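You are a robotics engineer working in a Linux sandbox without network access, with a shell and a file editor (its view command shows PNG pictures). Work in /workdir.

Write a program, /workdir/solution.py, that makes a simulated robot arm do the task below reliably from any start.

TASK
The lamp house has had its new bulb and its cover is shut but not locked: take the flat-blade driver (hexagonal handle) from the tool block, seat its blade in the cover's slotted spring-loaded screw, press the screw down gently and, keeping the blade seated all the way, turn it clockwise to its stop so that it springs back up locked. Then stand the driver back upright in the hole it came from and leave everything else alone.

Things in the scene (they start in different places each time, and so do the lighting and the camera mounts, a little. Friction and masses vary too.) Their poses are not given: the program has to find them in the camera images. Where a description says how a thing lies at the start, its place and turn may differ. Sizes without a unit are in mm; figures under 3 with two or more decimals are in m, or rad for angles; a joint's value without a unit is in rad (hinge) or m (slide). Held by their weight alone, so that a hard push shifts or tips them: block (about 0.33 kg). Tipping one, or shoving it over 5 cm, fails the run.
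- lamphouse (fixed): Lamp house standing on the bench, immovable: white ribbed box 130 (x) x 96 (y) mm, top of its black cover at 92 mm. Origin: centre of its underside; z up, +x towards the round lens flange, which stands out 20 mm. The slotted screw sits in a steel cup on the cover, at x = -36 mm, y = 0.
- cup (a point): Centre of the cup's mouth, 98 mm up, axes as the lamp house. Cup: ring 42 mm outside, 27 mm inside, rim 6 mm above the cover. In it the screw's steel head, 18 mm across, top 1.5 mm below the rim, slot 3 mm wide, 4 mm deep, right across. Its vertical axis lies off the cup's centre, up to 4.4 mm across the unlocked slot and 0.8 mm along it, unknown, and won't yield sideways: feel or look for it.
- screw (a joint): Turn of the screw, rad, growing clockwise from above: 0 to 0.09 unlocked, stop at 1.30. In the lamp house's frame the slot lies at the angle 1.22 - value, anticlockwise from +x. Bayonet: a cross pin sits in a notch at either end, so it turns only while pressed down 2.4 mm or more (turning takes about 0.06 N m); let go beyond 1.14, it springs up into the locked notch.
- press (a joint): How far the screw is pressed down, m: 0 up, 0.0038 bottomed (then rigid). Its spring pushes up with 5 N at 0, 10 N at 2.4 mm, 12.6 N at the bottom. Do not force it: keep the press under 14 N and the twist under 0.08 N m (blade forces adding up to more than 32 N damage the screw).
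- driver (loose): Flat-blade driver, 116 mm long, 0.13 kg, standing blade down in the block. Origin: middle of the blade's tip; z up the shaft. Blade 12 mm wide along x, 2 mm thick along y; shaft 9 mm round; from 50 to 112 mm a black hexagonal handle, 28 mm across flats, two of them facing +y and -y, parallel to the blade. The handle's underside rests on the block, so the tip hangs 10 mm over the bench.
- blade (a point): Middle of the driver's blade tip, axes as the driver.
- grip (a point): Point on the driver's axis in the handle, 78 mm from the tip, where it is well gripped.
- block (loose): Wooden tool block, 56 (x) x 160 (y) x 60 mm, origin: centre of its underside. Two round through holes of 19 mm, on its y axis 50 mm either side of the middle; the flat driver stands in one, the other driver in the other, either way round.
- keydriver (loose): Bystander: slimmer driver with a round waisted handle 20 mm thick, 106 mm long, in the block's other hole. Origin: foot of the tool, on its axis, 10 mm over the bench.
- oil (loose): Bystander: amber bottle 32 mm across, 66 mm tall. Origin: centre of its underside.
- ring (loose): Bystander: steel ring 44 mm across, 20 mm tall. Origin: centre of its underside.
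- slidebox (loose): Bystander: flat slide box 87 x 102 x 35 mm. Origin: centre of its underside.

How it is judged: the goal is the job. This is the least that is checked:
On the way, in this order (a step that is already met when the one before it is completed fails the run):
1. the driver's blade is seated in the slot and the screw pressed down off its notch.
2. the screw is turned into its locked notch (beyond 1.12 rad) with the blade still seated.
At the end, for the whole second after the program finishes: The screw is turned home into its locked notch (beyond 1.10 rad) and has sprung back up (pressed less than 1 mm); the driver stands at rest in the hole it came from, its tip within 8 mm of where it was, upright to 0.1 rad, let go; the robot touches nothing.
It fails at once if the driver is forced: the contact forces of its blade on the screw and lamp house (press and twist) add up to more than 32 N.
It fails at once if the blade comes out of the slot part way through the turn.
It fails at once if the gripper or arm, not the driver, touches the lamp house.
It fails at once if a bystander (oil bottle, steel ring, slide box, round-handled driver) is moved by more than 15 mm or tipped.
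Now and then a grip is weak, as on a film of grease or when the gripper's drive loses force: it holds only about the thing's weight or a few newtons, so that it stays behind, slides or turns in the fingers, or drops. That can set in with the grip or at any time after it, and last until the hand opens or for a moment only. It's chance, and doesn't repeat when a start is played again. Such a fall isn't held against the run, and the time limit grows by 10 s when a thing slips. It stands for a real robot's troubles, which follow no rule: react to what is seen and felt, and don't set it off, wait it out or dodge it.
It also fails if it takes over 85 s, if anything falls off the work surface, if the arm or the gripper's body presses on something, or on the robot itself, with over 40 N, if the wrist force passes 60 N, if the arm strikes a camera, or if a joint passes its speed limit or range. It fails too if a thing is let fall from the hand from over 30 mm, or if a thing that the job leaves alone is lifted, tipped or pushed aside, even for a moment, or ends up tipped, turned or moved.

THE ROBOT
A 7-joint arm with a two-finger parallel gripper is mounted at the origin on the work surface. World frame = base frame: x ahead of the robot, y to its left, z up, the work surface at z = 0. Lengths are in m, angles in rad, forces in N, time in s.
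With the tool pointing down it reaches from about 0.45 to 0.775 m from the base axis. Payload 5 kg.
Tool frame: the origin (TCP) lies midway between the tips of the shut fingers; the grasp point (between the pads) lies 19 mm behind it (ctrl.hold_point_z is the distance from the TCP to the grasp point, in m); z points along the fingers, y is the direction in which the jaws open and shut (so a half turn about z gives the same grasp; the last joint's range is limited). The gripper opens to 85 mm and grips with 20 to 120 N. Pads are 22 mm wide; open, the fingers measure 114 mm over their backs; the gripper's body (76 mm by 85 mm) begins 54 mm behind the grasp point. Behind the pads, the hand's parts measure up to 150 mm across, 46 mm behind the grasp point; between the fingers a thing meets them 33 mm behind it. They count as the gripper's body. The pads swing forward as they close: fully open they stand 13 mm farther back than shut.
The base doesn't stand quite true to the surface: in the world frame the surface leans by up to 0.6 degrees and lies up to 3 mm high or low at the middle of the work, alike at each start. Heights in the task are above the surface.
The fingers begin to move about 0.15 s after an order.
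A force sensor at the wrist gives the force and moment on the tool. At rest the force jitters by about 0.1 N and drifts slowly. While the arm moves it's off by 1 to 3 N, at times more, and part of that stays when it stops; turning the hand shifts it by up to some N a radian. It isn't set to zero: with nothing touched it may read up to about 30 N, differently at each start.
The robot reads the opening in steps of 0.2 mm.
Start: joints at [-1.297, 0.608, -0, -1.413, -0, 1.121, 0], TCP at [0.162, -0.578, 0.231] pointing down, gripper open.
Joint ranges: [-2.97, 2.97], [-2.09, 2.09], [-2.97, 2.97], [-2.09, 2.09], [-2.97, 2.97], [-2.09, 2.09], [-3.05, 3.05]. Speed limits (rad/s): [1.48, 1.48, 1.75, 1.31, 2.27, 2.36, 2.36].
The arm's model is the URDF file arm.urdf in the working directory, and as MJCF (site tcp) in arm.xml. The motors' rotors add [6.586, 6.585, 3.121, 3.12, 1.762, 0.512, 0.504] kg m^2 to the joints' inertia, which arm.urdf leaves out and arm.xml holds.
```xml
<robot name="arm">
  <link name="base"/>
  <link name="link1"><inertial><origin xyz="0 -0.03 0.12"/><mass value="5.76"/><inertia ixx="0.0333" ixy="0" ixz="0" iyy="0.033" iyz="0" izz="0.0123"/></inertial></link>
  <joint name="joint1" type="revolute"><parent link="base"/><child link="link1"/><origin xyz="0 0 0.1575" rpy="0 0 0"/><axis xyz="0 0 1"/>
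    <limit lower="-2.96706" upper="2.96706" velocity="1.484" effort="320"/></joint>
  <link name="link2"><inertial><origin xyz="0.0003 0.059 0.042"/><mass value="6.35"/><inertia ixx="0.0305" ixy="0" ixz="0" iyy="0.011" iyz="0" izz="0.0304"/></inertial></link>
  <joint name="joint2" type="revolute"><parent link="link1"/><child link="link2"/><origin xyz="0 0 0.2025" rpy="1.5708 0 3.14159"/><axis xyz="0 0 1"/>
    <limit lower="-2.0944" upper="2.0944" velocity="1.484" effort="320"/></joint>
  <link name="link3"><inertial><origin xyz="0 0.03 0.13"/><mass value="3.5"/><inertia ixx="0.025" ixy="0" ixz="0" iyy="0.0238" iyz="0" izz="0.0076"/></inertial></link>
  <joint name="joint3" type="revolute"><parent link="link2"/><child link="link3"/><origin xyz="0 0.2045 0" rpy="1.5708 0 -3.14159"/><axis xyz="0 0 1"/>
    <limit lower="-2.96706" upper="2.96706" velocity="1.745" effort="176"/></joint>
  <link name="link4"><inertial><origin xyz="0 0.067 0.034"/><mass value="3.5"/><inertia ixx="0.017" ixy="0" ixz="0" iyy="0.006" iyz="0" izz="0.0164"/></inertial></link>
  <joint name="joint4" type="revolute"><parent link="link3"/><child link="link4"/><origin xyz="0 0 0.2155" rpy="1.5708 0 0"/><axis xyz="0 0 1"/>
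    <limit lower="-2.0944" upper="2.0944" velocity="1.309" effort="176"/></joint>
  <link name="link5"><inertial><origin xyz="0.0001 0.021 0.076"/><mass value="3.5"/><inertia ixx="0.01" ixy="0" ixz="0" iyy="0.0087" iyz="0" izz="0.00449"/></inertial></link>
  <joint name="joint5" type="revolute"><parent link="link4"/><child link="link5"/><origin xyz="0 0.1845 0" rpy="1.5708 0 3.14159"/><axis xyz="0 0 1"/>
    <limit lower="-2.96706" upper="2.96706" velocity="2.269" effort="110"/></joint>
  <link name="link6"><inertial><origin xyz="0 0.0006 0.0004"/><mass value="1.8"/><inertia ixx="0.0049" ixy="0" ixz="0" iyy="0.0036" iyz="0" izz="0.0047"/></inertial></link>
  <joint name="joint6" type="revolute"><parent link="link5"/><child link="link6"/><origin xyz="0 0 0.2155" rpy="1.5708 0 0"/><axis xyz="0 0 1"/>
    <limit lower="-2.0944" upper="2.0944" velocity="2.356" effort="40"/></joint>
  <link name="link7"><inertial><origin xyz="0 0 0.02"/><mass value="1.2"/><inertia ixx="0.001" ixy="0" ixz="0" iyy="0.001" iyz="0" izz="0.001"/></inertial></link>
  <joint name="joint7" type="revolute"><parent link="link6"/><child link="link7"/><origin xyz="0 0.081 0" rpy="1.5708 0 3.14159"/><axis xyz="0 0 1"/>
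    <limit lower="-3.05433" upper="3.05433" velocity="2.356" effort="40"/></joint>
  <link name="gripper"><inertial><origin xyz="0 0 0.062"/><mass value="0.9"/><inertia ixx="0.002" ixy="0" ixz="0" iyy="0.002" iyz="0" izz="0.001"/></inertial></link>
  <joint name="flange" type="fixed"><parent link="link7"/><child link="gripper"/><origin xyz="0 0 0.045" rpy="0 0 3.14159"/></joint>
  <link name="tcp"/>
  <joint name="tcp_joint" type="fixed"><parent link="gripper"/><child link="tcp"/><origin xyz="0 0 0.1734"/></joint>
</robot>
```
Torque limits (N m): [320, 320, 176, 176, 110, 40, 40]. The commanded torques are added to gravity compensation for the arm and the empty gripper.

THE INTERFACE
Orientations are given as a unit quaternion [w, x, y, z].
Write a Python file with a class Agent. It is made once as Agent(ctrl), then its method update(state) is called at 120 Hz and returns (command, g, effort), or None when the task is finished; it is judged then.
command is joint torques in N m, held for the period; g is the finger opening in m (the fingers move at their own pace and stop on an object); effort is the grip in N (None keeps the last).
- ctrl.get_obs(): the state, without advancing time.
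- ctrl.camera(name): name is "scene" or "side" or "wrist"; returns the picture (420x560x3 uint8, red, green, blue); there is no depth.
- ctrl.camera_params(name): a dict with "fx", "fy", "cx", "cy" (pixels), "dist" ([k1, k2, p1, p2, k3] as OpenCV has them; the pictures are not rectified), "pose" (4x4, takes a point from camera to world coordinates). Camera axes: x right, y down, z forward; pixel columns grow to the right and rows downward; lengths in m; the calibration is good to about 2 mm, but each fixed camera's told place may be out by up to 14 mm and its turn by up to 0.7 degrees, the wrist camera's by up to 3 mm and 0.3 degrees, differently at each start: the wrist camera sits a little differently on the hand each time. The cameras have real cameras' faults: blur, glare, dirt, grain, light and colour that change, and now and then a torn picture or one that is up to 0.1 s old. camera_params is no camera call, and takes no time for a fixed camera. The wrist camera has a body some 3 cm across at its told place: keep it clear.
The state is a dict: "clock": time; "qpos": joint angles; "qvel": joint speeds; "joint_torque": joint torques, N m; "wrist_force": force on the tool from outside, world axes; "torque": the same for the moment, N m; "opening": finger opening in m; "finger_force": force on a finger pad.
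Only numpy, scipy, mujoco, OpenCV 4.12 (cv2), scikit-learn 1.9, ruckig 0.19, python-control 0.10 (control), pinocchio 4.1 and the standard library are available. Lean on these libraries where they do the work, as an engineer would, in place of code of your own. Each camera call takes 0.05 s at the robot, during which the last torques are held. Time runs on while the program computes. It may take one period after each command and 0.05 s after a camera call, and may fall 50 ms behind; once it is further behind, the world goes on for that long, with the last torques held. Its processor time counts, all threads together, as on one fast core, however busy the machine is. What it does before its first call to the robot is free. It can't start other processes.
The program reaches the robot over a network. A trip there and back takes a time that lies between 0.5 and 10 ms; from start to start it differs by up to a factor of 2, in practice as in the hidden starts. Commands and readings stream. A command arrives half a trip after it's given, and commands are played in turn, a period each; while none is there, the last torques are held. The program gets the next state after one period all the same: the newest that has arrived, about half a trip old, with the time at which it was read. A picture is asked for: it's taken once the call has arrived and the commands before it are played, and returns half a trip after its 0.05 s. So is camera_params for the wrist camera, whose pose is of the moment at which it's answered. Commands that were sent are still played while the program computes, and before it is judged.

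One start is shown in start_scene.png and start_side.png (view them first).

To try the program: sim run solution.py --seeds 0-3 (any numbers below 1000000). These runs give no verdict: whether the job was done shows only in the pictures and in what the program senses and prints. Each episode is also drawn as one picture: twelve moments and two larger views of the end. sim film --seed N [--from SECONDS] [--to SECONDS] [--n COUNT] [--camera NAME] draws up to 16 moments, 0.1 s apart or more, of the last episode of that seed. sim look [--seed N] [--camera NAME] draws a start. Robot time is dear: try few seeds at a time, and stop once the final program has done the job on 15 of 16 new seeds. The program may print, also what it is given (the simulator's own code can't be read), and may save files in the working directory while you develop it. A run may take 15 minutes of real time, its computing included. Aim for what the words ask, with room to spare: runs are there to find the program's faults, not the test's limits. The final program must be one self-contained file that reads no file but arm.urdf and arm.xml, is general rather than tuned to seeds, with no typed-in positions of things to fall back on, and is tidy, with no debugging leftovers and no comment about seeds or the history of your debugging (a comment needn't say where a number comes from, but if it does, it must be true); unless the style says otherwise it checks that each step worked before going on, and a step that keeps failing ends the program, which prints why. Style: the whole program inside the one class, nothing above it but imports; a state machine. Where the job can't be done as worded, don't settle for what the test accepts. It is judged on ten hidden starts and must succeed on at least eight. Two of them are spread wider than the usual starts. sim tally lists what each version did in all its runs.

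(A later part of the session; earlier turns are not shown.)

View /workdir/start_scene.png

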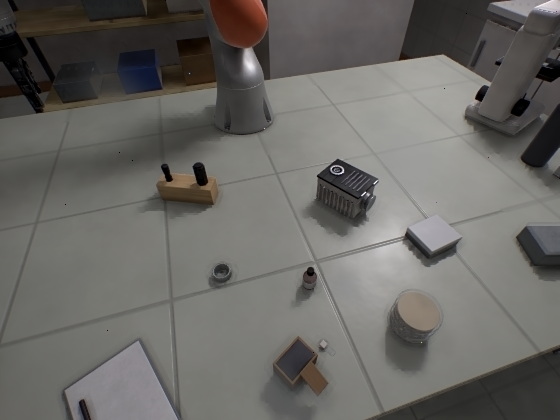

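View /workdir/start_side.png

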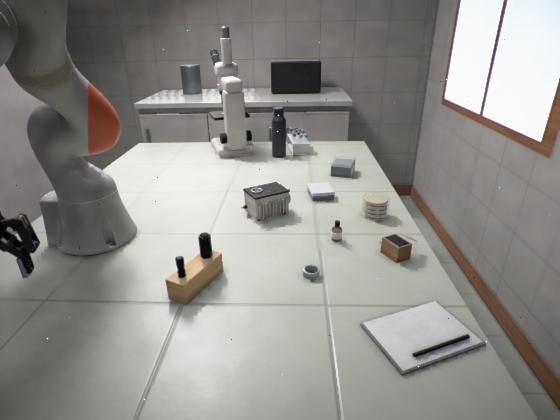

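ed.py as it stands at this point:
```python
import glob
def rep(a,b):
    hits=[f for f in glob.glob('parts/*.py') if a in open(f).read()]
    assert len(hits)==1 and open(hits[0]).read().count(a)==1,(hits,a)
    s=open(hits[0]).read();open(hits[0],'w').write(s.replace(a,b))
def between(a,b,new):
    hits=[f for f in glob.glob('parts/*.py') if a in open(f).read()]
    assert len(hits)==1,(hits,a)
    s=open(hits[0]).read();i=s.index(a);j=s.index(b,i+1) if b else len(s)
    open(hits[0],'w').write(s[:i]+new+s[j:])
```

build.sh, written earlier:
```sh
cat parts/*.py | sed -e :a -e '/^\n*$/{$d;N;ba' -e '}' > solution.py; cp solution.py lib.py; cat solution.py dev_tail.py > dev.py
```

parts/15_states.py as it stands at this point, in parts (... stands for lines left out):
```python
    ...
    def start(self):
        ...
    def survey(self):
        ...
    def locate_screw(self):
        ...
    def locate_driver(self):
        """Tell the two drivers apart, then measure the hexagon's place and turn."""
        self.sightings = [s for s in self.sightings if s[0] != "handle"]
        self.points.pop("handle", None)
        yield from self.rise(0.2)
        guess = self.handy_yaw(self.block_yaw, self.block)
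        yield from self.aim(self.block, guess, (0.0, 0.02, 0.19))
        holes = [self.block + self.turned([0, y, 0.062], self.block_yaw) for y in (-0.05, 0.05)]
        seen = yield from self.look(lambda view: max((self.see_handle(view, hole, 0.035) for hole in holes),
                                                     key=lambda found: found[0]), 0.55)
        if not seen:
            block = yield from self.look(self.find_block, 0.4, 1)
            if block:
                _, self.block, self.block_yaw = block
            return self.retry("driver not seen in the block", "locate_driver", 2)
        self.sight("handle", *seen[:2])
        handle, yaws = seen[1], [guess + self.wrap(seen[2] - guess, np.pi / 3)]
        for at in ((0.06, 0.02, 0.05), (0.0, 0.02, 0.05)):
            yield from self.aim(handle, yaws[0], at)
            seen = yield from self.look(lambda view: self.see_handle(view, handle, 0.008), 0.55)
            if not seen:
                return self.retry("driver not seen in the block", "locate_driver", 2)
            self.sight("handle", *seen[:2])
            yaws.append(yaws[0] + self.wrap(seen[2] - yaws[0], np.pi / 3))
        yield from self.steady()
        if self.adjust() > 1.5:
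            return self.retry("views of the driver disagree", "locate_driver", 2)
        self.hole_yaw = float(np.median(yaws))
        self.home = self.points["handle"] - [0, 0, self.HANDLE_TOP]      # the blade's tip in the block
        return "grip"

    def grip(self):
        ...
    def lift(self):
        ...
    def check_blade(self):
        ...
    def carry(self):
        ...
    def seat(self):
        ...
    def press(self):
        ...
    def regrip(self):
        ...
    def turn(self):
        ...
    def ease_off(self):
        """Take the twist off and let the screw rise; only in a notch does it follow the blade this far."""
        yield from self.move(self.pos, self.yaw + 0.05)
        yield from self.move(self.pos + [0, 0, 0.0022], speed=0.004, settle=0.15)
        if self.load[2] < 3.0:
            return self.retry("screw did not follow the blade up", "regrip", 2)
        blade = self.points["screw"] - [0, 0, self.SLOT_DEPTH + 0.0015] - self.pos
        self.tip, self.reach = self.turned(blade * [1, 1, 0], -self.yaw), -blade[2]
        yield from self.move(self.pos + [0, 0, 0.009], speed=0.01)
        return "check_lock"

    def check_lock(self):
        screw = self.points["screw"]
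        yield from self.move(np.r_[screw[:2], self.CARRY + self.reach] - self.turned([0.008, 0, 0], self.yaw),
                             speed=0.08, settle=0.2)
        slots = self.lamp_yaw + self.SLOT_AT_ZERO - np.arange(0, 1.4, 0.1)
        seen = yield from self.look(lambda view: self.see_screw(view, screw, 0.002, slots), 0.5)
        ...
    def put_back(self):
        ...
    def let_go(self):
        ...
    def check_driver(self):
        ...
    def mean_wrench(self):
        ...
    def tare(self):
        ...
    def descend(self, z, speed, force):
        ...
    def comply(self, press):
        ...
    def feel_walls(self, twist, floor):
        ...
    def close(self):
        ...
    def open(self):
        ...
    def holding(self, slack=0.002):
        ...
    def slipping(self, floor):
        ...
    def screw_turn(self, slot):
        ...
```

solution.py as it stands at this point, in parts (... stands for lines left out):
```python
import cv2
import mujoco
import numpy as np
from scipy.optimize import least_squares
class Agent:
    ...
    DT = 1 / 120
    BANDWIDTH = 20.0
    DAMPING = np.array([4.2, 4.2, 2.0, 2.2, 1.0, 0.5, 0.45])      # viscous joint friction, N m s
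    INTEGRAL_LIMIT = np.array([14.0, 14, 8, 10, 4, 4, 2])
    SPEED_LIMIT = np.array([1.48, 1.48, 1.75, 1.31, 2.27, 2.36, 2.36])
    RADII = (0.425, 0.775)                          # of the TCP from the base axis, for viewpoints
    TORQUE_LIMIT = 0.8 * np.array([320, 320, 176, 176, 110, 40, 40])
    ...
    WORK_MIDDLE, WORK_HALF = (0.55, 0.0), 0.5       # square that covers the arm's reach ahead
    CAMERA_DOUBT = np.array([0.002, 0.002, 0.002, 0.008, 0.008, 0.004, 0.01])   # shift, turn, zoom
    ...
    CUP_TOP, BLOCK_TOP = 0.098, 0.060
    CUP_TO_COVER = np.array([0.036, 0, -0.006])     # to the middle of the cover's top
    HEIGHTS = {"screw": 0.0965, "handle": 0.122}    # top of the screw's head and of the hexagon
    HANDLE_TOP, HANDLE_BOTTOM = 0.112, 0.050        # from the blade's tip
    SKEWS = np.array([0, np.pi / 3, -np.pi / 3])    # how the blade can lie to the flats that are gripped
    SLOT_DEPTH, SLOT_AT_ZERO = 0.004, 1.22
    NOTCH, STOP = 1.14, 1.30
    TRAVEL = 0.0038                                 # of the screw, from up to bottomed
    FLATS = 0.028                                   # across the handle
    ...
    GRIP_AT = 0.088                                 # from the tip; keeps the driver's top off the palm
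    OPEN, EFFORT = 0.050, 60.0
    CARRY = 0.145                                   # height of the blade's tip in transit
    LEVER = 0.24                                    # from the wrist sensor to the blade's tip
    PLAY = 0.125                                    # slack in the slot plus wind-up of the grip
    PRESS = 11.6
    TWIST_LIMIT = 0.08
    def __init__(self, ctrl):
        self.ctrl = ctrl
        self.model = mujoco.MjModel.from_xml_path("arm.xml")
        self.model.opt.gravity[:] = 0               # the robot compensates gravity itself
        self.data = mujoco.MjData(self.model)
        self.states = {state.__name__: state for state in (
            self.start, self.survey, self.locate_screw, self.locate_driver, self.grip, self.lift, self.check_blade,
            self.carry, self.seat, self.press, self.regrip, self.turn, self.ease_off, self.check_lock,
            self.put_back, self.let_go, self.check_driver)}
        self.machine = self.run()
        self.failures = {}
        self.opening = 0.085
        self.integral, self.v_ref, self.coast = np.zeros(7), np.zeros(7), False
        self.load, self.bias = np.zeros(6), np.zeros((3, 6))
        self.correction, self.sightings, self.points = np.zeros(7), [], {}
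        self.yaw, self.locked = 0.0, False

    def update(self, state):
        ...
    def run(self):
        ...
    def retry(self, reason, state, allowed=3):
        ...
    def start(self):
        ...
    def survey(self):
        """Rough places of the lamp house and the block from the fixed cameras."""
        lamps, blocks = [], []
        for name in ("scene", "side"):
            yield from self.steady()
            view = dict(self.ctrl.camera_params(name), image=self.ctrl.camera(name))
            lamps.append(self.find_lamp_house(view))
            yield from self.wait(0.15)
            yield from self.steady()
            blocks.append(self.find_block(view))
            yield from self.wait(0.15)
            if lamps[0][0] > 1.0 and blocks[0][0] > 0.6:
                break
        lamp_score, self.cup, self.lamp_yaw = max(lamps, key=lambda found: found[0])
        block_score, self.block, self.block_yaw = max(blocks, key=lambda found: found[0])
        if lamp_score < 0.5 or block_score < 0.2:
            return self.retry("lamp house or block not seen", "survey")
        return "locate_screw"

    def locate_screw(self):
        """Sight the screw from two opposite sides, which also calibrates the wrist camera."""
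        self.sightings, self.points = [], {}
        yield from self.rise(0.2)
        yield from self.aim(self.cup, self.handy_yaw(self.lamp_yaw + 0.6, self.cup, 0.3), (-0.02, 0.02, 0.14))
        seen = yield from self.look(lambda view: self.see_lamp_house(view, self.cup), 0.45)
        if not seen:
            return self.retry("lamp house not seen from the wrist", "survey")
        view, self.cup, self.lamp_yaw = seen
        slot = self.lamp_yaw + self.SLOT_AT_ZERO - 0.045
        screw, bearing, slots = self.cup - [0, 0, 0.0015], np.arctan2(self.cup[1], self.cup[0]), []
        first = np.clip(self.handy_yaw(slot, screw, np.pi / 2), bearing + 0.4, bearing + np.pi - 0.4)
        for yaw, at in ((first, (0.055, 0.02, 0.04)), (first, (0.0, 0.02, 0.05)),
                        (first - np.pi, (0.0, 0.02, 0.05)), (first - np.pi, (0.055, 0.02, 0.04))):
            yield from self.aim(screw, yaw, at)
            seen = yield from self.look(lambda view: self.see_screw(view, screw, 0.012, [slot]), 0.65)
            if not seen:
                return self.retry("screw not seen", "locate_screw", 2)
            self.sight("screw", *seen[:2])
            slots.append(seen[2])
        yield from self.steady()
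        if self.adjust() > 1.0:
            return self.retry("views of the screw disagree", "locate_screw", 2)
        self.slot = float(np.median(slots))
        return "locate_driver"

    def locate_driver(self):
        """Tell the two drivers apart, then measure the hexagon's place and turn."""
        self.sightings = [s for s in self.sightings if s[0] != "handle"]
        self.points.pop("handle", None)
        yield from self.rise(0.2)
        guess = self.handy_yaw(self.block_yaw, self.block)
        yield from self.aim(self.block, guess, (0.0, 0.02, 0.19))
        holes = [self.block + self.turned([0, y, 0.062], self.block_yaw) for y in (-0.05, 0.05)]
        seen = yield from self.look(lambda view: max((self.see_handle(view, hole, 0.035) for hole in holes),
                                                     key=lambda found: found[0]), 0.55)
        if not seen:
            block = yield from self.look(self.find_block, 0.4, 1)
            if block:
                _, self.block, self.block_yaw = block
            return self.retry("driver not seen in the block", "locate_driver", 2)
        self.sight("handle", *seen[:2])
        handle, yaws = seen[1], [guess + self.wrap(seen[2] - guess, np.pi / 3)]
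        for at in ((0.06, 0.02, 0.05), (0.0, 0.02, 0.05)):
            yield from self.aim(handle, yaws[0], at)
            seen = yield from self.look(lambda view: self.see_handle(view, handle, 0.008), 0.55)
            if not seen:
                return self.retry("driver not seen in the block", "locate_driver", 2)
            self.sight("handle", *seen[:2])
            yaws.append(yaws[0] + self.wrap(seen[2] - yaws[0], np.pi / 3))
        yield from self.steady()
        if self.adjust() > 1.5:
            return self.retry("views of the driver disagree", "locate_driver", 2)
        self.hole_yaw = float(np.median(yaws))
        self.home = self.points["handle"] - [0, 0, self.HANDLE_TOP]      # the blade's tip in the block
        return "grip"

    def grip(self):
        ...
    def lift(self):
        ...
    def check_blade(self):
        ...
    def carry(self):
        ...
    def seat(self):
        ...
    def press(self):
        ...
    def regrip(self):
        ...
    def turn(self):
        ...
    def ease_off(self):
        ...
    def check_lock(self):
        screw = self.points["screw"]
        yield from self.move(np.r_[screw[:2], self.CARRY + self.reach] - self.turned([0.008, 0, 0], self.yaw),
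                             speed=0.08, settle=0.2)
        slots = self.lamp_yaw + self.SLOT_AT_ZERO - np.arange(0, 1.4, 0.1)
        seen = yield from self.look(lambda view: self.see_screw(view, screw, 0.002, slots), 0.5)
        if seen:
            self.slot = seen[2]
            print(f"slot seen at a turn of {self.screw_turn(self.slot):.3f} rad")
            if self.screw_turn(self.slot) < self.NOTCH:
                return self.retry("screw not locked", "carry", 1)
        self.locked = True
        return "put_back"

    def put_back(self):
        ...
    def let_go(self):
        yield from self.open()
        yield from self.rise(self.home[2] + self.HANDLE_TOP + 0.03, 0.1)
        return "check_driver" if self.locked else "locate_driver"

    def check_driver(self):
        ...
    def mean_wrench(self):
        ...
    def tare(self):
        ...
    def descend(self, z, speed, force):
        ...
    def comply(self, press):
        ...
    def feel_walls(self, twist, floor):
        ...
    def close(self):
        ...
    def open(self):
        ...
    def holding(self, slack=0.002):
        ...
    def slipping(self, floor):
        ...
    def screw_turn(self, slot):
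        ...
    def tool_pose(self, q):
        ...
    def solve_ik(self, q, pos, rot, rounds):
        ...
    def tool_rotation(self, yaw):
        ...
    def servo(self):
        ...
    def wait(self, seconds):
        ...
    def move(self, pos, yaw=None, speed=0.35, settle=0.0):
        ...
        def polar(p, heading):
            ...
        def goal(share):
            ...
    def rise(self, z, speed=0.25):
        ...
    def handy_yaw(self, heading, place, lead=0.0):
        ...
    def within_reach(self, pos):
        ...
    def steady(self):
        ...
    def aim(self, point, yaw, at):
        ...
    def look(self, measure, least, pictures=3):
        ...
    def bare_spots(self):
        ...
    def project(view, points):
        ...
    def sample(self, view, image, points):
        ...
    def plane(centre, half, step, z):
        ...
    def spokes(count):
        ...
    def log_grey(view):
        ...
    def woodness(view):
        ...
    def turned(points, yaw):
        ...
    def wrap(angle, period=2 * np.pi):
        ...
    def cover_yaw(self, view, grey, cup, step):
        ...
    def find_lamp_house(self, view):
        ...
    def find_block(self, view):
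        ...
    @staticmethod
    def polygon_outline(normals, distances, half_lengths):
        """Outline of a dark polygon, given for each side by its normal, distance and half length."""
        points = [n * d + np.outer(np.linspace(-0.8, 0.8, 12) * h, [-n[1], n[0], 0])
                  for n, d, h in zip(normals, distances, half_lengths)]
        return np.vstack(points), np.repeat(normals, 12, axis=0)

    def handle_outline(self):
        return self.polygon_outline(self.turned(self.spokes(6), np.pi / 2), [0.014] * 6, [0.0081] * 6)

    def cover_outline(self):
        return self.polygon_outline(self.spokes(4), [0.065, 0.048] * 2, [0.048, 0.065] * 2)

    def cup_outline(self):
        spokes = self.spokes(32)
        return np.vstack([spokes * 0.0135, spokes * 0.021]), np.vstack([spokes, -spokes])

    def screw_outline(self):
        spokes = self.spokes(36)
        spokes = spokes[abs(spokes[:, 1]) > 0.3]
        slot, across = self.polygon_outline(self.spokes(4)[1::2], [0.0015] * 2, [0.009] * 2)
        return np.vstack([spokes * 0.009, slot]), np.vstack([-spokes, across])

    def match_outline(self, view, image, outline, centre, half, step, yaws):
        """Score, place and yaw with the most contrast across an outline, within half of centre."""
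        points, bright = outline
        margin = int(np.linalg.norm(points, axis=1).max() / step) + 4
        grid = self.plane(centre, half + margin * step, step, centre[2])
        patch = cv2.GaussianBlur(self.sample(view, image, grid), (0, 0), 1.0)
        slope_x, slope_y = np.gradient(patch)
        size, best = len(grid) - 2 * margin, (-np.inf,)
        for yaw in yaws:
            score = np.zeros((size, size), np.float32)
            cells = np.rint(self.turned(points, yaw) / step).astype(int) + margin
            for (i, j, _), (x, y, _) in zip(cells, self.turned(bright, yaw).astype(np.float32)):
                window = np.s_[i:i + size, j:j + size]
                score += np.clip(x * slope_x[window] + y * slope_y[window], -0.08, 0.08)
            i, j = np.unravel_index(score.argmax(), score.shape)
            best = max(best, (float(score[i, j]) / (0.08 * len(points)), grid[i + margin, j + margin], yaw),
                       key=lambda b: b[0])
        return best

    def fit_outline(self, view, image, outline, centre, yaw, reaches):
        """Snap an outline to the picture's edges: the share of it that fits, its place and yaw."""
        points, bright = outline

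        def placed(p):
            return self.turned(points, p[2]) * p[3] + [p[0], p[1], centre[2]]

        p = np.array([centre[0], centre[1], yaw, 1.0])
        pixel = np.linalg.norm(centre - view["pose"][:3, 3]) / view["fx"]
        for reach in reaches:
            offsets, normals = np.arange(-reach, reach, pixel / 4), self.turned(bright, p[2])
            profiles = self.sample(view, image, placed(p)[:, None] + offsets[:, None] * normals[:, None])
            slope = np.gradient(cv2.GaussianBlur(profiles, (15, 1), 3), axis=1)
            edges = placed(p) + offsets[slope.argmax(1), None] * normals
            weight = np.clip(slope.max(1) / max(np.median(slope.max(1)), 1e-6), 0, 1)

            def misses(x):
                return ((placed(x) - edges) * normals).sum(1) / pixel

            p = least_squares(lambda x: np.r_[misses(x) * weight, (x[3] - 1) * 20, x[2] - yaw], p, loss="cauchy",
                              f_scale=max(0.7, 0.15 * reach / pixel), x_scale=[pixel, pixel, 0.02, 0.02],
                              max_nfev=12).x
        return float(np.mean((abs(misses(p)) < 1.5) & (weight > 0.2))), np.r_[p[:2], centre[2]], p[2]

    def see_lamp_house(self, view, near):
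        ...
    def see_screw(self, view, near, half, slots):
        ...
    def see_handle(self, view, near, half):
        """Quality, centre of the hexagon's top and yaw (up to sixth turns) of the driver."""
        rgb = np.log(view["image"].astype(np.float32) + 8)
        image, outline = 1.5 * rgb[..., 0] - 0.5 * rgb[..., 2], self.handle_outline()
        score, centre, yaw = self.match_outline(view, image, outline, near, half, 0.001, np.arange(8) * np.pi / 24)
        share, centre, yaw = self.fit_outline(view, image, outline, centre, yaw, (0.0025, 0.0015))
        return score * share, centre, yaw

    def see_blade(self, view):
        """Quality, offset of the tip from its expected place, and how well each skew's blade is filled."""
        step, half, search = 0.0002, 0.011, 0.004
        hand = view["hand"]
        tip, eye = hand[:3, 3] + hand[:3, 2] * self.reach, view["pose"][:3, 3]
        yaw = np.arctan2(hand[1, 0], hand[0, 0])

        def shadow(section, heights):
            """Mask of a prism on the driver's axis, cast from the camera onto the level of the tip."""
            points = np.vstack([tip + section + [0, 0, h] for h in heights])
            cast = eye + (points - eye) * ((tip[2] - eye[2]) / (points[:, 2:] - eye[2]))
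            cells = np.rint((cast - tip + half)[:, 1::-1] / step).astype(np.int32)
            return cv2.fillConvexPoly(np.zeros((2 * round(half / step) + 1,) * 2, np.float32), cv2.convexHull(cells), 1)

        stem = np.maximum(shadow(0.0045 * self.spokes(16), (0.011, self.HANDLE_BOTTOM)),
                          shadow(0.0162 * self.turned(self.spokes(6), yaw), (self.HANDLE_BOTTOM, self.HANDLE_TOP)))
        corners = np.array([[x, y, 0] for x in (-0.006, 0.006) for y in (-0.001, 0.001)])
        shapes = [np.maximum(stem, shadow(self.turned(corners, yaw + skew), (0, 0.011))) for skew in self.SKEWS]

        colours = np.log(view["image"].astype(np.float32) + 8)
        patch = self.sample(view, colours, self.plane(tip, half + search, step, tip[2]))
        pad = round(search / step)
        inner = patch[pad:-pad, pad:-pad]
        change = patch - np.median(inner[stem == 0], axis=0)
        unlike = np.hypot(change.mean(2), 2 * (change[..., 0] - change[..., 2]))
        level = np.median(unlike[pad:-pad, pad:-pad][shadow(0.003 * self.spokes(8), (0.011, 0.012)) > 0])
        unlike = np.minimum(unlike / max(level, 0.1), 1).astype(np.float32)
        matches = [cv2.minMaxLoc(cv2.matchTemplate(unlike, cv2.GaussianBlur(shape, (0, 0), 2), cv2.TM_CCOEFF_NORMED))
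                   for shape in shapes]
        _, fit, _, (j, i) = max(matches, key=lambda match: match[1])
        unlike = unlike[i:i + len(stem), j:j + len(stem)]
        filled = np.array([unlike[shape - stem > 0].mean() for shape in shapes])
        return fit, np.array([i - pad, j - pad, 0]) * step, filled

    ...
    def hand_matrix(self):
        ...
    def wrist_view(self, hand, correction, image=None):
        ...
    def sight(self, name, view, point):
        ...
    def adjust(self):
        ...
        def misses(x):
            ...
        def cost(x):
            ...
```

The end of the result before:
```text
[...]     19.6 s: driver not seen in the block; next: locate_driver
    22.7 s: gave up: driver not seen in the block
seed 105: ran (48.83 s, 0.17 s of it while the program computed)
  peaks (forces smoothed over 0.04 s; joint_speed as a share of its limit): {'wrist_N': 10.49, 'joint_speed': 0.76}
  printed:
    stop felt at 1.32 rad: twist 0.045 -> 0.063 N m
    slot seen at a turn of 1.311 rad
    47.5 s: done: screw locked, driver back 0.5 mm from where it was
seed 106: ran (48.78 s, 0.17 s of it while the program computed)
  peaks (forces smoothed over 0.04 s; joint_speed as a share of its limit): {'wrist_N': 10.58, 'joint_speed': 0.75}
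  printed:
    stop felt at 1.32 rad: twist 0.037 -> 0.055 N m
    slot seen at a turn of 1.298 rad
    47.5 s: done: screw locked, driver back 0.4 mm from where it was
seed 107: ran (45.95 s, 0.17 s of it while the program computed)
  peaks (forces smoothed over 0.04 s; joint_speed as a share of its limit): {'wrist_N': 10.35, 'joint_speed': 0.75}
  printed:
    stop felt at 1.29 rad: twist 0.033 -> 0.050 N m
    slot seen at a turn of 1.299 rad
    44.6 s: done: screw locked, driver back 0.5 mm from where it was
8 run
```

```bash
cd /workdir; mkdir -p d4; mv d3/* d4/; cat dev.py > inj_v.py; cat >> inj_v.py <<'E'

Dev=Agent
class Agent(Dev):
    def retry(s,*a): return 'stop '+a[0]
    def grip(s):
        yield
        return 'stop'
E
sim run inj_v.py --seeds 104; python - <<'E'
import pickle,glob,numpy as np,cv2
log,V=pickle.load(open(glob.glob('d3/*')[0],'rb'));V=[v for v in V if v['tag']=='locate_driver']
print([v['r'] for v in V])
cv2.imwrite('m.png',np.hstack([v['image'] for v in V[:3]])[...,::-1])
E
```

View /workdir/m.png

```text
seed 104: ran (17.71 s, 0.17 s of it while the program computed)
  peaks (forces smoothed over 0.04 s; joint_speed as a share of its limit): {'wrist_N': 5.01, 'joint_speed': 0.75}
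  printed:
      look locate_driver (0.577302708256024, array([ 0.4869, -0.1177,  0.122 ]), np.float64(0.2814725034994433))
      look locate_driver (0.5310024353273121, array([ 0.4859, -0.1177,  0.122 ]), np.float64(0.2871769093086233))
      look locate_driver (0.5346910234678676, array([ 0.4859, -0.1177,  0.122 ]), np.float64(0.28750054955107))
      look locate_driver (0.5301328387433364, array([ 0.486 , -0.1177,  0.122 ]), np.float64(0.2832717885992158))
    16.4 s: stop driver not seen in the block
    /workdir/d3/1799222969082.pkl start@0.0 survey@0.1 locate_screw@0.6 locate_driver@10.3 {'screw': array([0.5663, 0.1905, 0.0994]), 'handle': array([ 0.4869, -0.1177,  0.122 ])}
seed 104 drawn, picture: /workdir/pics/film_55_104.png
1 run
[(0.577302708256024, array([ 0.48687473, -0.11773121,  0.122     ]), np.float64(0.2814725034994433)), (0.8472217649313404, array([ 0.4867868 , -0.11746693,  0.122     ]), np.float64(0.2683695725471604)), (0.5310024353273121, array([ 0.4859439 , -0.11767862,  0.122     ]), np.float64(0.2871769093086233)), (0.5346910234678676, array([ 0.48593551, -0.11768261,  0.122     ]), np.float64(0.28750054955107)), (0.5301328387433364, array([ 0.48596781, -0.11768841,  0.122     ]), np.float64(0.2832717885992158))]
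```

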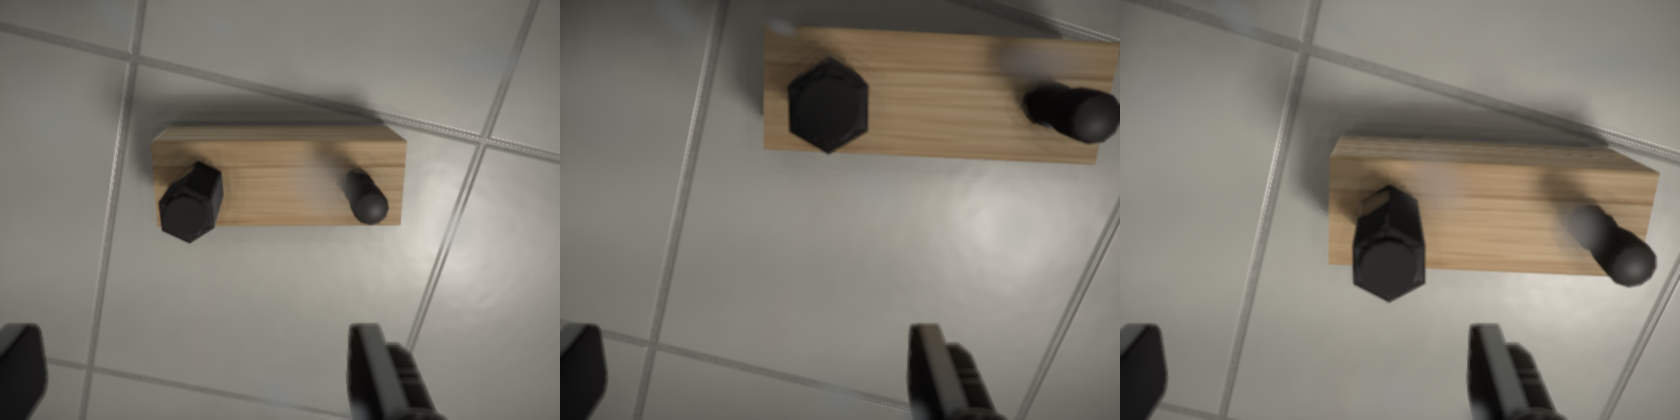

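```bash
cd /workdir; cp lib.py lib_old.py; python - <<'E'
from ed import *
between("    def handle_outline","    def cover_outline",'''    def handle_outline(self, view, centre, yaw):
        """The standing handle's silhouette, cast onto its top: faces turned to the camera end at the block."""
        points, bright = self.polygon_outline(self.turned(self.spokes(6), np.pi / 2), [0.014] * 6, [0.0081] * 6)
        eye = self.turned(view["pose"][:3, 3] - centre, -yaw)
        facing = bright @ eye > self.FLATS / 2
        shrink = eye[2] / (eye[2] + self.HANDLE_TOP - self.HANDLE_BOTTOM)
        points[facing, :2] = eye[:2] + (points[facing, :2] - eye[:2]) * shrink
        return points, bright

''')
between("        image, outline = 1.5 * rgb","    def see_blade",'''        image, centre = 1.5 * rgb[..., 0] - 0.5 * rgb[..., 2], near
        for span in (half, 0.007):
            score, centre, yaw = max((self.match_outline(view, image, self.handle_outline(view, centre, yaw), centre,
                                                         span, 0.001, [yaw]) for yaw in np.arange(8) * np.pi / 24),
                                     key=lambda found: found[0])
        for reach in (0.0025, 0.0015):
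            outline = self.handle_outline(view, centre, yaw)
            share, centre, yaw = self.fit_outline(view, image, outline, centre, yaw, (reach,))
        return score * share, centre, yaw

''')
E
sh build.sh; cat > t10.py <<'E'
import lib,lib_old,pickle,glob,numpy as np,time
np.set_printoptions(precision=2,suppress=True)
A=lib.Agent.__new__(lib.Agent);rng=np.random.default_rng(0)
for f in sorted(glob.glob('d3/*')+glob.glob('d4/*')):
    log,V=pickle.load(open(f,'rb'));V=[v for v in V if v['tag'] in('locate_driver','check_driver')]
    for i,v in enumerate(V):
        far=v['hand'][2,3]>.23;t=time.process_time()
        r=A.see_handle(v,v['r'][1]+np.r_[rng.uniform(-1,1,2)*(.025 if far else .005),0],.035 if far else .008);t=time.process_time()-t
        o=''
        if far:
            _,b,_=A.find_block(v);other=2*b-v['r'][1];other[2]=.122;o=A.see_handle(v,other,.035)[0]
        print(f[-9:-4],f"old {v['r'][0]:.2f} new {r[0]:.2f}",(r[1]-v['r'][1])[:2]*1e3,f"{A.wrap(r[2]-v['r'][2],np.pi/3):.3f} t={t:.3f}",o)
for f in sorted(glob.glob('d1/*')):
    log,V=pickle.load(open(f,'rb'));_,b,by=A.find_block(V[0])
    print([round(A.see_handle(V[2],b+A.turned([0,s*.05,.062],by),.035)[0],2) for s in(-1,1)])
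E
python t10.py
```

```text
69082 old 0.58 new 0.92 [-0.45  0.07] -0.005 t=0.033 0.4060639189211307
69082 old 0.85 new 0.92 [-0.19 -0.14] 0.011 t=0.023 
69082 old 0.53 new 0.97 [0. 0.] -0.003 t=0.023 
69082 old 0.53 new 0.99 [ 0.   -0.01] -0.008 t=0.023 
69082 old 0.53 new 0.92 [-0.02 -0.16] -0.065 t=0.025 
82876 old 1.00 new 0.92 [ 0.09 -0.  ] 0.020 t=0.028 0.3565768090387186
82876 old 0.78 new 0.76 [-0.78 -0.23] -0.175 t=0.023 
82876 old 1.00 new 0.94 [ 0.06 -0.09] -0.056 t=0.024 
82876 old 1.00 new 0.89 [-0.03  0.03] 0.018 t=0.030 0.35908430193861324
82876 old 0.75 new 0.86 [-0.19  0.26] -0.118 t=0.022 
82876 old 1.00 new 0.99 [-0.08  0.02] -0.051 t=0.022 
82876 old 0.83 new 0.85 [0.13 0.02] 0.061 t=0.020 
82877 old 1.00 new 0.59 [ 0.28 -0.4 ] -0.435 t=0.030 0.2197733407633172
82877 old 1.00 new 0.83 [-0.49 -0.22] -0.006 t=0.021 
82877 old 1.00 new 0.79 [-0.05  0.02] -0.010 t=0.022 
82877 old 1.00 new 0.75 [0.24 0.12] 0.006 t=0.021 
82910 old 0.87 new 0.90 [-0.01  0.18] 0.053 t=0.028 0.4206005869042358
82910 old 1.00 new 0.69 [-0.12 -0.08] 0.017 t=0.022 
82910 old 0.81 new 0.96 [ 0.06 -0.21] -0.072 t=0.024 
82910 old 1.00 new 1.00 [0.05 0.09] 0.018 t=0.021 
82922 old 1.00 new 0.55 [-0.66  0.09] 0.074 t=0.029 0.2955719817107842
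82922 old 1.00 new 0.83 [-1.14  0.26] 0.002 t=0.023 
82922 old 1.00 new 0.80 [0.02 0.02] -0.007 t=0.024 
82922 old 1.00 new 0.59 [-0.67  0.23] 0.093 t=0.029 0.2389810329740062
82922 old 1.00 new 0.85 [-0.7   0.29] -0.035 t=0.023 
82922 old 1.00 new 0.79 [0.07 0.06] 0.030 t=0.023 
82922 old 1.00 new 0.69 [ 0.08 -0.09] 0.035 t=0.022 
[0.3, 0.99]
[0.29, 0.78]
[0.75, 0.4]
```

```bash
cd /workdir; python - <<'E'
from ed import *
between("    def handle_outline","    def cover_outline",'''    def handle_outline(self):
        return self.polygon_outline(self.turned(self.spokes(6), np.pi / 2), [0.014] * 6, [0.0081] * 6)

    def handle_silhouette(self, view, centre, yaw):
        """The standing handle's silhouette, cast onto its top: faces turned to the camera end at the block."""
        points, bright = self.handle_outline()
        eye = self.turned(view["pose"][:3, 3] - centre, -yaw)
        facing = bright @ eye > self.FLATS / 2
        shrink = eye[2] / (eye[2] + self.HANDLE_TOP - self.HANDLE_BOTTOM)
        points[facing, :2] = eye[:2] + (points[facing, :2] - eye[:2]) * shrink
        return points, bright

''')
between("        image, centre = 1.5 * rgb","    def see_blade",'''        image, yaws = 1.5 * rgb[..., 0] - 0.5 * rgb[..., 2], np.arange(8) * np.pi / 24
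        # The handle's sides either mirror the wood, which sets off its top, or are black like the top.
        top = self.match_outline(view, image, self.handle_outline(), near, half, 0.001, yaws)
        for span in (half, 0.007):
            whole = max((self.match_outline(view, image, self.handle_silhouette(view, near, yaw), near, span, 0.001,
                                            [yaw]) for yaw in yaws), key=lambda found: found[0])
            near = whole[1]
        score, centre, yaw = top if top[0] > whole[0] - 0.1 else whole
        share, centre, yaw = self.fit_outline(view, image, self.handle_outline(), centre, yaw, (0.0025, 0.0015))
        return score * min(share + 0.3, 1), centre, yaw

''')
E
sh build.sh; python t10.py
```

```text
69082 old 0.58 new 1.00 [ 0.01 -0.02] 0.002 t=0.037 0.5764897112493164
69082 old 0.85 new 1.00 [0.   0.04] 0.008 t=0.028 
69082 old 0.53 new 0.97 [-0. -0.] -0.002 t=0.029 
69082 old 0.53 new 0.98 [-0. -0.] -0.003 t=0.027 
69082 old 0.53 new 0.98 [0.02 0.01] 0.003 t=0.029 
82876 old 1.00 new 1.00 [0. 0.] 0.002 t=0.037 0.5976704588550844
82876 old 0.78 new 1.00 [-0.06 -0.08] -0.124 t=0.026 
82876 old 1.00 new 1.00 [ 0.07 -0.15] -0.003 t=0.028 
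82876 old 1.00 new 1.00 [-0.    0.02] -0.002 t=0.034 0.6243893726050487
82876 old 0.75 new 1.00 [0.18 0.01] -0.130 t=0.028 
82876 old 1.00 new 1.00 [ 0.11 -0.06] 0.002 t=0.028 
82876 old 0.83 new 1.00 [0.02 0.01] -0.005 t=0.028 
82877 old 1.00 new 1.00 [0.02 0.  ] 0.002 t=0.034 0.617613034253871
82877 old 1.00 new 1.00 [ 0.01 -0.01] 0.001 t=0.026 
82877 old 1.00 new 1.00 [ 0.01 -0.01] 0.000 t=0.028 
82877 old 1.00 new 1.00 [-0. -0.] 0.001 t=0.027 
82910 old 0.87 new 1.00 [ 0.01 -0.02] -0.002 t=0.037 0.5805223908873252
82910 old 1.00 new 1.00 [-0.01  0.02] 0.001 t=0.027 
82910 old 0.81 new 1.00 [0.01 0.01] -0.001 t=0.027 
82910 old 1.00 new 1.00 [0.02 0.08] 0.015 t=0.026 
82922 old 1.00 new 1.00 [0.01 0.  ] -0.001 t=0.035 0.5548815057831414
82922 old 1.00 new 1.00 [-0.  0.] -0.000 t=0.026 
82922 old 1.00 new 1.00 [ 0.02 -0.  ] -0.001 t=0.028 
82922 old 1.00 new 1.00 [0.   0.01] -0.000 t=0.033 0.6139234710990648
82922 old 1.00 new 1.00 [-0.02  0.  ] 0.000 t=0.025 
82922 old 1.00 new 1.00 [-0.07 -0.04] -0.003 t=0.027 
82922 old 1.00 new 1.00 [ 0.02 -0.08] 0.040 t=0.025 
[0.54, 1.0]
[0.4, 1.0]
[1.0, 0.59]
```

```bash
cd /workdir; cat > t11.py <<'E'
import lib,pickle,glob,numpy as np,cv2
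A=lib.Agent.__new__(lib.Agent);ims=[]
for f in sorted(glob.glob('d3/*')+glob.glob('d4/*')):
    log,V=pickle.load(open(f,'rb'));V=[v for v in V if v['tag'] in('locate_driver',)]
    R=[A.see_handle(v,v['r'][1],.008) for v in V]
    print(f[-9:-4],[(round(float(A.wrap(v['r'][2],np.pi/3)),3),round(float(A.wrap(r[2],np.pi/3)),3)) for v,r in zip(V,R)])
    for v,r in list(zip(V,R))[:3]:
      if '82876' in f:
        c=r[1];half=.03;g=A.plane(c,half,half/200,c[2]);im=A.sample(v,v['image'],g).copy()
        for p in A.turned(A.handle_outline()[0],r[2]): cv2.circle(im,(int(round(200+p[1]/half*200)),int(round(200+p[0]/half*200))),1,(255,0,0),-1)
        ims.append(im)
cv2.imwrite('m.png',np.hstack(ims)[...,::-1])
E
python t11.py
```

View /workdir/m.png

```text
69082 [(0.281, 0.522), (0.268, 0.266), (0.287, 0.287), (0.288, 0.285), (0.283, 0.285)]
82876 [(-0.338, -0.338), (-0.246, -0.303), (-0.294, -0.293), (-0.345, -0.371), (-0.239, -0.251), (-0.312, -0.31)]
82877 [(0.087, 0.09), (0.085, 0.086), (0.09, 0.091)]
82910 [(0.431, 0.429), (0.416, 0.416), (0.436, 0.435)]
82922 [(0.335, 0.334), (0.341, 0.342), (0.342, 0.34), (0.34, 0.342), (0.342, 0.343), (0.307, 0.345)]
```

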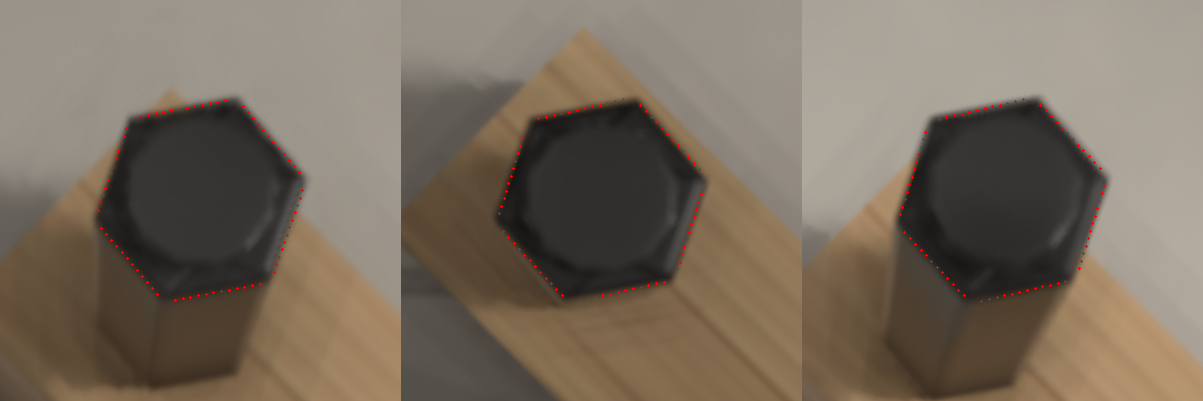

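```bash
cd /workdir; python - <<'E'
from ed import *
rep("""                score += np.clip(x * slope_x[window] + y * slope_y[window], -0.08, 0.08)
""","""                score += np.tanh((x * slope_x[window] + y * slope_y[window]) / 0.06)
""")
rep("""            best = max(best, (float(score[i, j]) / (0.08 * len(points)), grid[i + margin, j + margin], yaw),
                       key=lambda b: b[0])
""","""            best = max(best, (float(score[i, j]) / len(points), grid[i + margin, j + margin], yaw), key=lambda b: b[0])
""")
between("            p = least_squares(lambda x","        return float(np.mean","""            for loss in ("soft_l1", "cauchy"):
                p = least_squares(lambda x: np.r_[misses(x) * weight, (x[3] - 1) * 20, x[2] - yaw], p, loss=loss,
                                  x_scale=[pixel, pixel, 0.02, 0.02], ftol=1e-4, max_nfev=30).x
""")
rep("centre, yaw, (0.0025, 0.0015))","centre, yaw, (0.003, 0.002, 0.0015))")
s=open('parts/15_states.py').read()
s=s.replace("key=lambda found: found[0]), 0.55)","key=lambda found: found[0]), 0.65)").replace("handle, 0.008), 0.55)","handle, 0.008), 0.65)")
open('parts/15_states.py','w').write(s)
E
sh build.sh; python t11.py; python t10.py; cat > t12.py <<'E'
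import lib,pickle,glob,numpy as np,cv2,time
np.set_printoptions(precision=2,suppress=True)
A=lib.Agent.__new__(lib.Agent)
for f in sorted(glob.glob('d3/*')+glob.glob('d4/*')):
    log,V=pickle.load(open(f,'rb'));S=[v for v in V if v['tag']=='locate_screw'];t=time.process_time()
    r=A.see_lamp_house(S[0],S[0]['r'][1]+[.015,-.01,0]);ly=r[2];print('lamp',round(S[0]['r'][0],2),round(r[0],2),round(r[2]-S[0]['r'][2],4),time.process_time()-t)
    for v in S[1:]+[v for v in V if v['tag']=='check_lock']:
        t=time.process_time();r=A.see_screw(v,S[0]['r'][1]-[0,0,.0015],.012,[ly+1.175]) if v['tag']!='check_lock' else A.see_screw(v,v['r'][1],.002,ly+1.22-np.arange(0,1.4,.1))
        print('  ',round(v['r'][0],2),round(r[0],2),(r[1]-v['r'][1])*1e3,round(r[2]-v['r'][2],3),round(time.process_time()-t,3))
for f in sorted(glob.glob('d1/*')):
    log,V=pickle.load(open(f,'rb'));_,c,_=A.find_lamp_house(V[0]);print(A.see_lamp_house(V[5],c))
E
python t12.py
```

```text
69082 [(0.281, 0.422), (0.268, 0.283), (0.287, 0.284), (0.288, 0.286), (0.283, 0.285)]
82876 [(-0.338, -0.339), (-0.246, -0.342), (-0.294, -0.337), (-0.345, -0.348), (-0.239, -0.356), (-0.312, -0.351)]
82877 [(0.087, 0.091), (0.085, 0.086), (0.09, 0.09)]
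82910 [(0.431, 0.427), (0.416, 0.431), (0.436, 0.436)]
82922 [(0.335, 0.334), (0.341, 0.34), (0.342, 0.338), (0.34, 0.341), (0.342, 0.345), (0.307, 0.34)]
69082 old 0.58 new 0.99 [ 0.1 -0. ] 0.004 t=0.039 0.5796480788124933
69082 old 0.85 new 1.00 [ 0.01 -0.02] 0.017 t=0.027 
69082 old 0.53 new 0.98 [0.02 0.  ] -0.002 t=0.027 
69082 old 0.53 new 0.98 [0.01 0.01] -0.003 t=0.027 
69082 old 0.53 new 0.98 [0.03 0.01] 0.003 t=0.027 
82876 old 1.00 new 1.00 [-0.01  0.01] -0.001 t=0.034 0.6405732896592882
82876 old 0.78 new 1.00 [-0.02 -0.06] -0.096 t=0.026 
82876 old 1.00 new 1.00 [ 0.11 -0.13] -0.042 t=0.027 
82876 old 1.00 new 1.00 [0.   0.01] -0.001 t=0.033 0.6457706027560763
82876 old 0.75 new 1.00 [ 0.02 -0.01] -0.117 t=0.026 
82876 old 1.00 new 1.00 [ 0.04 -0.05] -0.040 t=0.027 
82876 old 0.83 new 1.00 [-0.01 -0.  ] 0.057 t=0.026 
82877 old 1.00 new 1.00 [-0.   -0.01] 0.001 t=0.036 0.5533344024493371
82877 old 1.00 new 1.00 [0.01 0.02] 0.000 t=0.025 
82877 old 1.00 new 1.00 [0.01 0.  ] 0.000 t=0.026 
82877 old 1.00 new 1.00 [0.02 0.01] 0.003 t=0.025 
82910 old 0.87 new 0.99 [-0.04 -0.04] -0.001 t=0.036 0.6276240348815918
82910 old 1.00 new 1.00 [-0.   -0.04] 0.015 t=0.025 
82910 old 0.81 new 0.99 [-0.05 -0.  ] -0.001 t=0.027 
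82910 old 1.00 new 1.00 [-0.01  0.06] 0.016 t=0.026 
82922 old 1.00 new 0.99 [0.02 0.  ] -0.002 t=0.035 0.656066788567437
82922 old 1.00 new 1.00 [0.   0.01] -0.001 t=0.026 
82922 old 1.00 new 1.00 [ 0.03 -0.01] -0.003 t=0.027 
82922 old 1.00 new 1.00 [ 0.01 -0.01] -0.000 t=0.034 0.6049348466190291
82922 old 1.00 new 1.00 [0.   0.01] 0.002 t=0.025 
82922 old 1.00 new 1.00 [0.07 0.  ] 0.033 t=0.027 
82922 old 1.00 new 1.00 [ 0.02 -0.1 ] 0.039 t=0.026 
[0.5, 0.99]
[0.43, 0.99]
[1.0, 0.61]
lamp 0.98 1.0 0.0004 0.01921506000000006
   1.0 1.0 [0.03 0.01 0.  ] 0.004 0.01
   0.81 0.81 [-0.01 -0.01  0.  ] 0.004 0.01
   1.0 1.0 [-0.01  0.01  0.  ] 0.0 0.01
   1.0 1.0 [-0.    0.01  0.  ] -0.002 0.009
lamp 0.99 0.99 0.0 0.016390990000000105
   1.0 1.0 [-0.01  0.    0.  ] -0.0 0.01
   1.0 1.0 [-0.01 -0.02  0.  ] 0.001 0.01
   0.81 0.81 [-0.  0.  0.] -0.002 0.009
   1.0 1.0 [ 0.   -0.01  0.  ] 0.0 0.01
   1.0 1.0 [ 0.06 -0.02  0.  ] 0.001 0.014
lamp 0.92 0.92 -0.0001 0.016752740000000044
   0.96 0.98 [-0.   -0.06  0.  ] 0.01 0.01
   1.0 1.0 [0.01 0.02 0.  ] -0.0 0.01
   1.0 1.0 [ 0.   -0.01  0.  ] 0.003 0.009
   1.0 1.0 [ 0.   -0.01  0.  ] -0.005 0.01
   1.0 1.0 [0.04 0.01 0.  ] -0.0 0.013
lamp 0.97 0.97 0.0006 0.016240950000000032
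   0.98 0.96 [-0.01  0.    0.  ] -0.0 0.01
   1.0 1.0 [ 0.01 -0.01  0.  ] 0.001 0.009
   1.0 1.0 [-0.02  0.02  0.  ] -0.001 0.009
   0.98 0.98 [-0. -0.  0.] 0.001 0.01
   1.0 1.0 [ 0.02 -0.    0.  ] -0.002 0.013
lamp 0.81 0.83 -0.0006 0.018272668999999908
   0.98 0.98 [0.03 0.02 0.  ] 0.003 0.01
   1.0 1.0 [0.01 0.   0.  ] -0.003 0.009
   1.0 1.0 [-0.01  0.    0.  ] -0.001 0.009
   1.0 1.0 [-0.01  0.02  0.  ] 0.002 0.009
   1.0 1.0 [ 0.01 -0.02  0.  ] -0.002 0.013
(0.9791666666666666, array([0.51, 0.14, 0.1 ]), np.float64(-0.21173284527939484))
(0.75, array([0.55, 0.14, 0.1 ]), np.float64(-0.28303714739464464))
(0.8333333333333334, array([0.54, 0.19, 0.1 ]), np.float64(0.649789976115243))
```

```bash
cd /workdir; python - <<'E'
from ed import *
between('''        self.sight("handle", *seen[:2])
        handle, yaws''','        yield from self.steady()\n        if self.adjust() > 1.5','''        handle, yaw, turns = seen[1], guess + self.wrap(seen[2] - guess, np.pi / 3), []
        for at in ((0.06, 0.02, 0.05), (0.0, 0.02, 0.05)):
            yield from self.aim(handle, yaw, at)
            seen = yield from self.look(lambda view: self.see_handle(view, handle, 0.008), 0.7)
            if not seen:
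                return self.retry("driver not seen in the block", "locate_driver", 2)
            self.sight("handle", *seen[:2])
            turns.append(self.wrap(seen[2] - yaw, np.pi / 3))
''')
rep("if self.adjust() > 1.5:","if self.adjust() > 1.5 or abs(turns[0] - turns[1]) > 0.25:")
rep("self.hole_yaw = float(np.median(yaws))","self.hole_yaw = yaw + np.mean(turns)")
rep("screw, 0.012, [slot]), 0.65)","screw, 0.012, [slot]), 0.5)")
rep("self.slot = float(np.median(slots))","self.slot = np.clip(np.median(slots), slot - 0.055, slot + 0.055)")
rep("screw, 0.002, slots), 0.5)","screw, 0.002, slots), 0.75)")
rep("""                return self.retry("screw not locked", "carry", 1)
""","""                return self.retry("screw not locked", "carry", 1)
        else:
            print("slot not seen clearly; the screw was felt to spring up")
""")
E
sh build.sh; awk 'length>120' solution.py; sim run solution.py --seeds 104,200-206 | grep -v drawn
```

```text
seed 104: ran (47.34 s, 0.17 s of it while the program computed)
  peaks (forces smoothed over 0.04 s; joint_speed as a share of its limit): {'wrist_N': 10.58, 'joint_speed': 0.75}
  printed:
    stop felt at 1.32 rad: twist 0.032 -> 0.049 N m
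    slot seen at a turn of 1.298 rad
    46.0 s: done: screw locked, driver back 0.7 mm from where it was
seed 200: ran (46.33 s, 0.17 s of it while the program computed)
  peaks (forces smoothed over 0.04 s; joint_speed as a share of its limit): {'wrist_N': 10.26, 'joint_speed': 0.75}
  printed:
    stop felt at 1.27 rad: twist 0.022 -> 0.038 N m
    slot seen at a turn of 1.267 rad
    45.0 s: done: screw locked, driver back 0.5 mm from where it was
seed 201: ran (46.75 s, 0.17 s of it while the program computed)
  peaks (forces smoothed over 0.04 s; joint_speed as a share of its limit): {'wrist_N': 10.48, 'joint_speed': 0.75}
  printed:
    stop felt at 1.31 rad: twist 0.043 -> 0.060 N m
    slot seen at a turn of 1.288 rad
    45.4 s: done: screw locked, driver back 0.6 mm from where it was
seed 202: ran (46.33 s, 0.17 s of it while the program computed)
  peaks (forces smoothed over 0.04 s; joint_speed as a share of its limit): {'wrist_N': 10.35, 'joint_speed': 0.75}
  printed:
    stop felt at 1.32 rad: twist 0.042 -> 0.059 N m
    slot seen at a turn of 1.289 rad
    45.0 s: done: screw locked, driver back 0.4 mm from where it was
seed 203: ran (49.09 s, 0.34 s of it while the program computed)
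  peaks (forces smoothed over 0.04 s; joint_speed as a share of its limit): {'wrist_N': 10.29, 'joint_speed': 0.75}
  printed:
    stop felt at 1.32 rad: twist 0.040 -> 0.056 N m
    slot seen at a turn of 1.300 rad
    47.8 s: done: screw locked, driver back 0.6 mm from where it was
seed 204: ran (65.29 s, 0.17 s of it while the program computed)
  peaks (forces smoothed over 0.04 s; joint_speed as a share of its limit): {'wrist_N': 10.57, 'joint_speed': 0.76}
  printed:
    22.6 s: driver shifted in the fingers; next: put_back
    stop felt at 1.32 rad: twist 0.040 -> 0.057 N m
    slot seen at a turn of 1.308 rad
    64.0 s: done: screw locked, driver back 0.5 mm from where it was
seed 205: ran (48.22 s, 0.17 s of it while the program computed)
  peaks (forces smoothed over 0.04 s; joint_speed as a share of its limit): {'wrist_N': 10.03, 'joint_speed': 0.75}
  printed:
    stop felt at 1.31 rad: twist 0.043 -> 0.060 N m
    slot seen at a turn of 1.310 rad
    46.9 s: done: screw locked, driver back 0.7 mm from where it was
seed 206: ran (49.55 s, 0.17 s of it while the program computed)
  peaks (forces smoothed over 0.04 s; joint_speed as a share of its limit): {'wrist_N': 10.75, 'joint_speed': 0.75}
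  printed:
    stop felt at 1.32 rad: twist 0.042 -> 0.059 N m
    slot seen at a turn of 1.307 rad
    48.2 s: done: screw locked, driver back 0.2 mm from where it was
8 run
```

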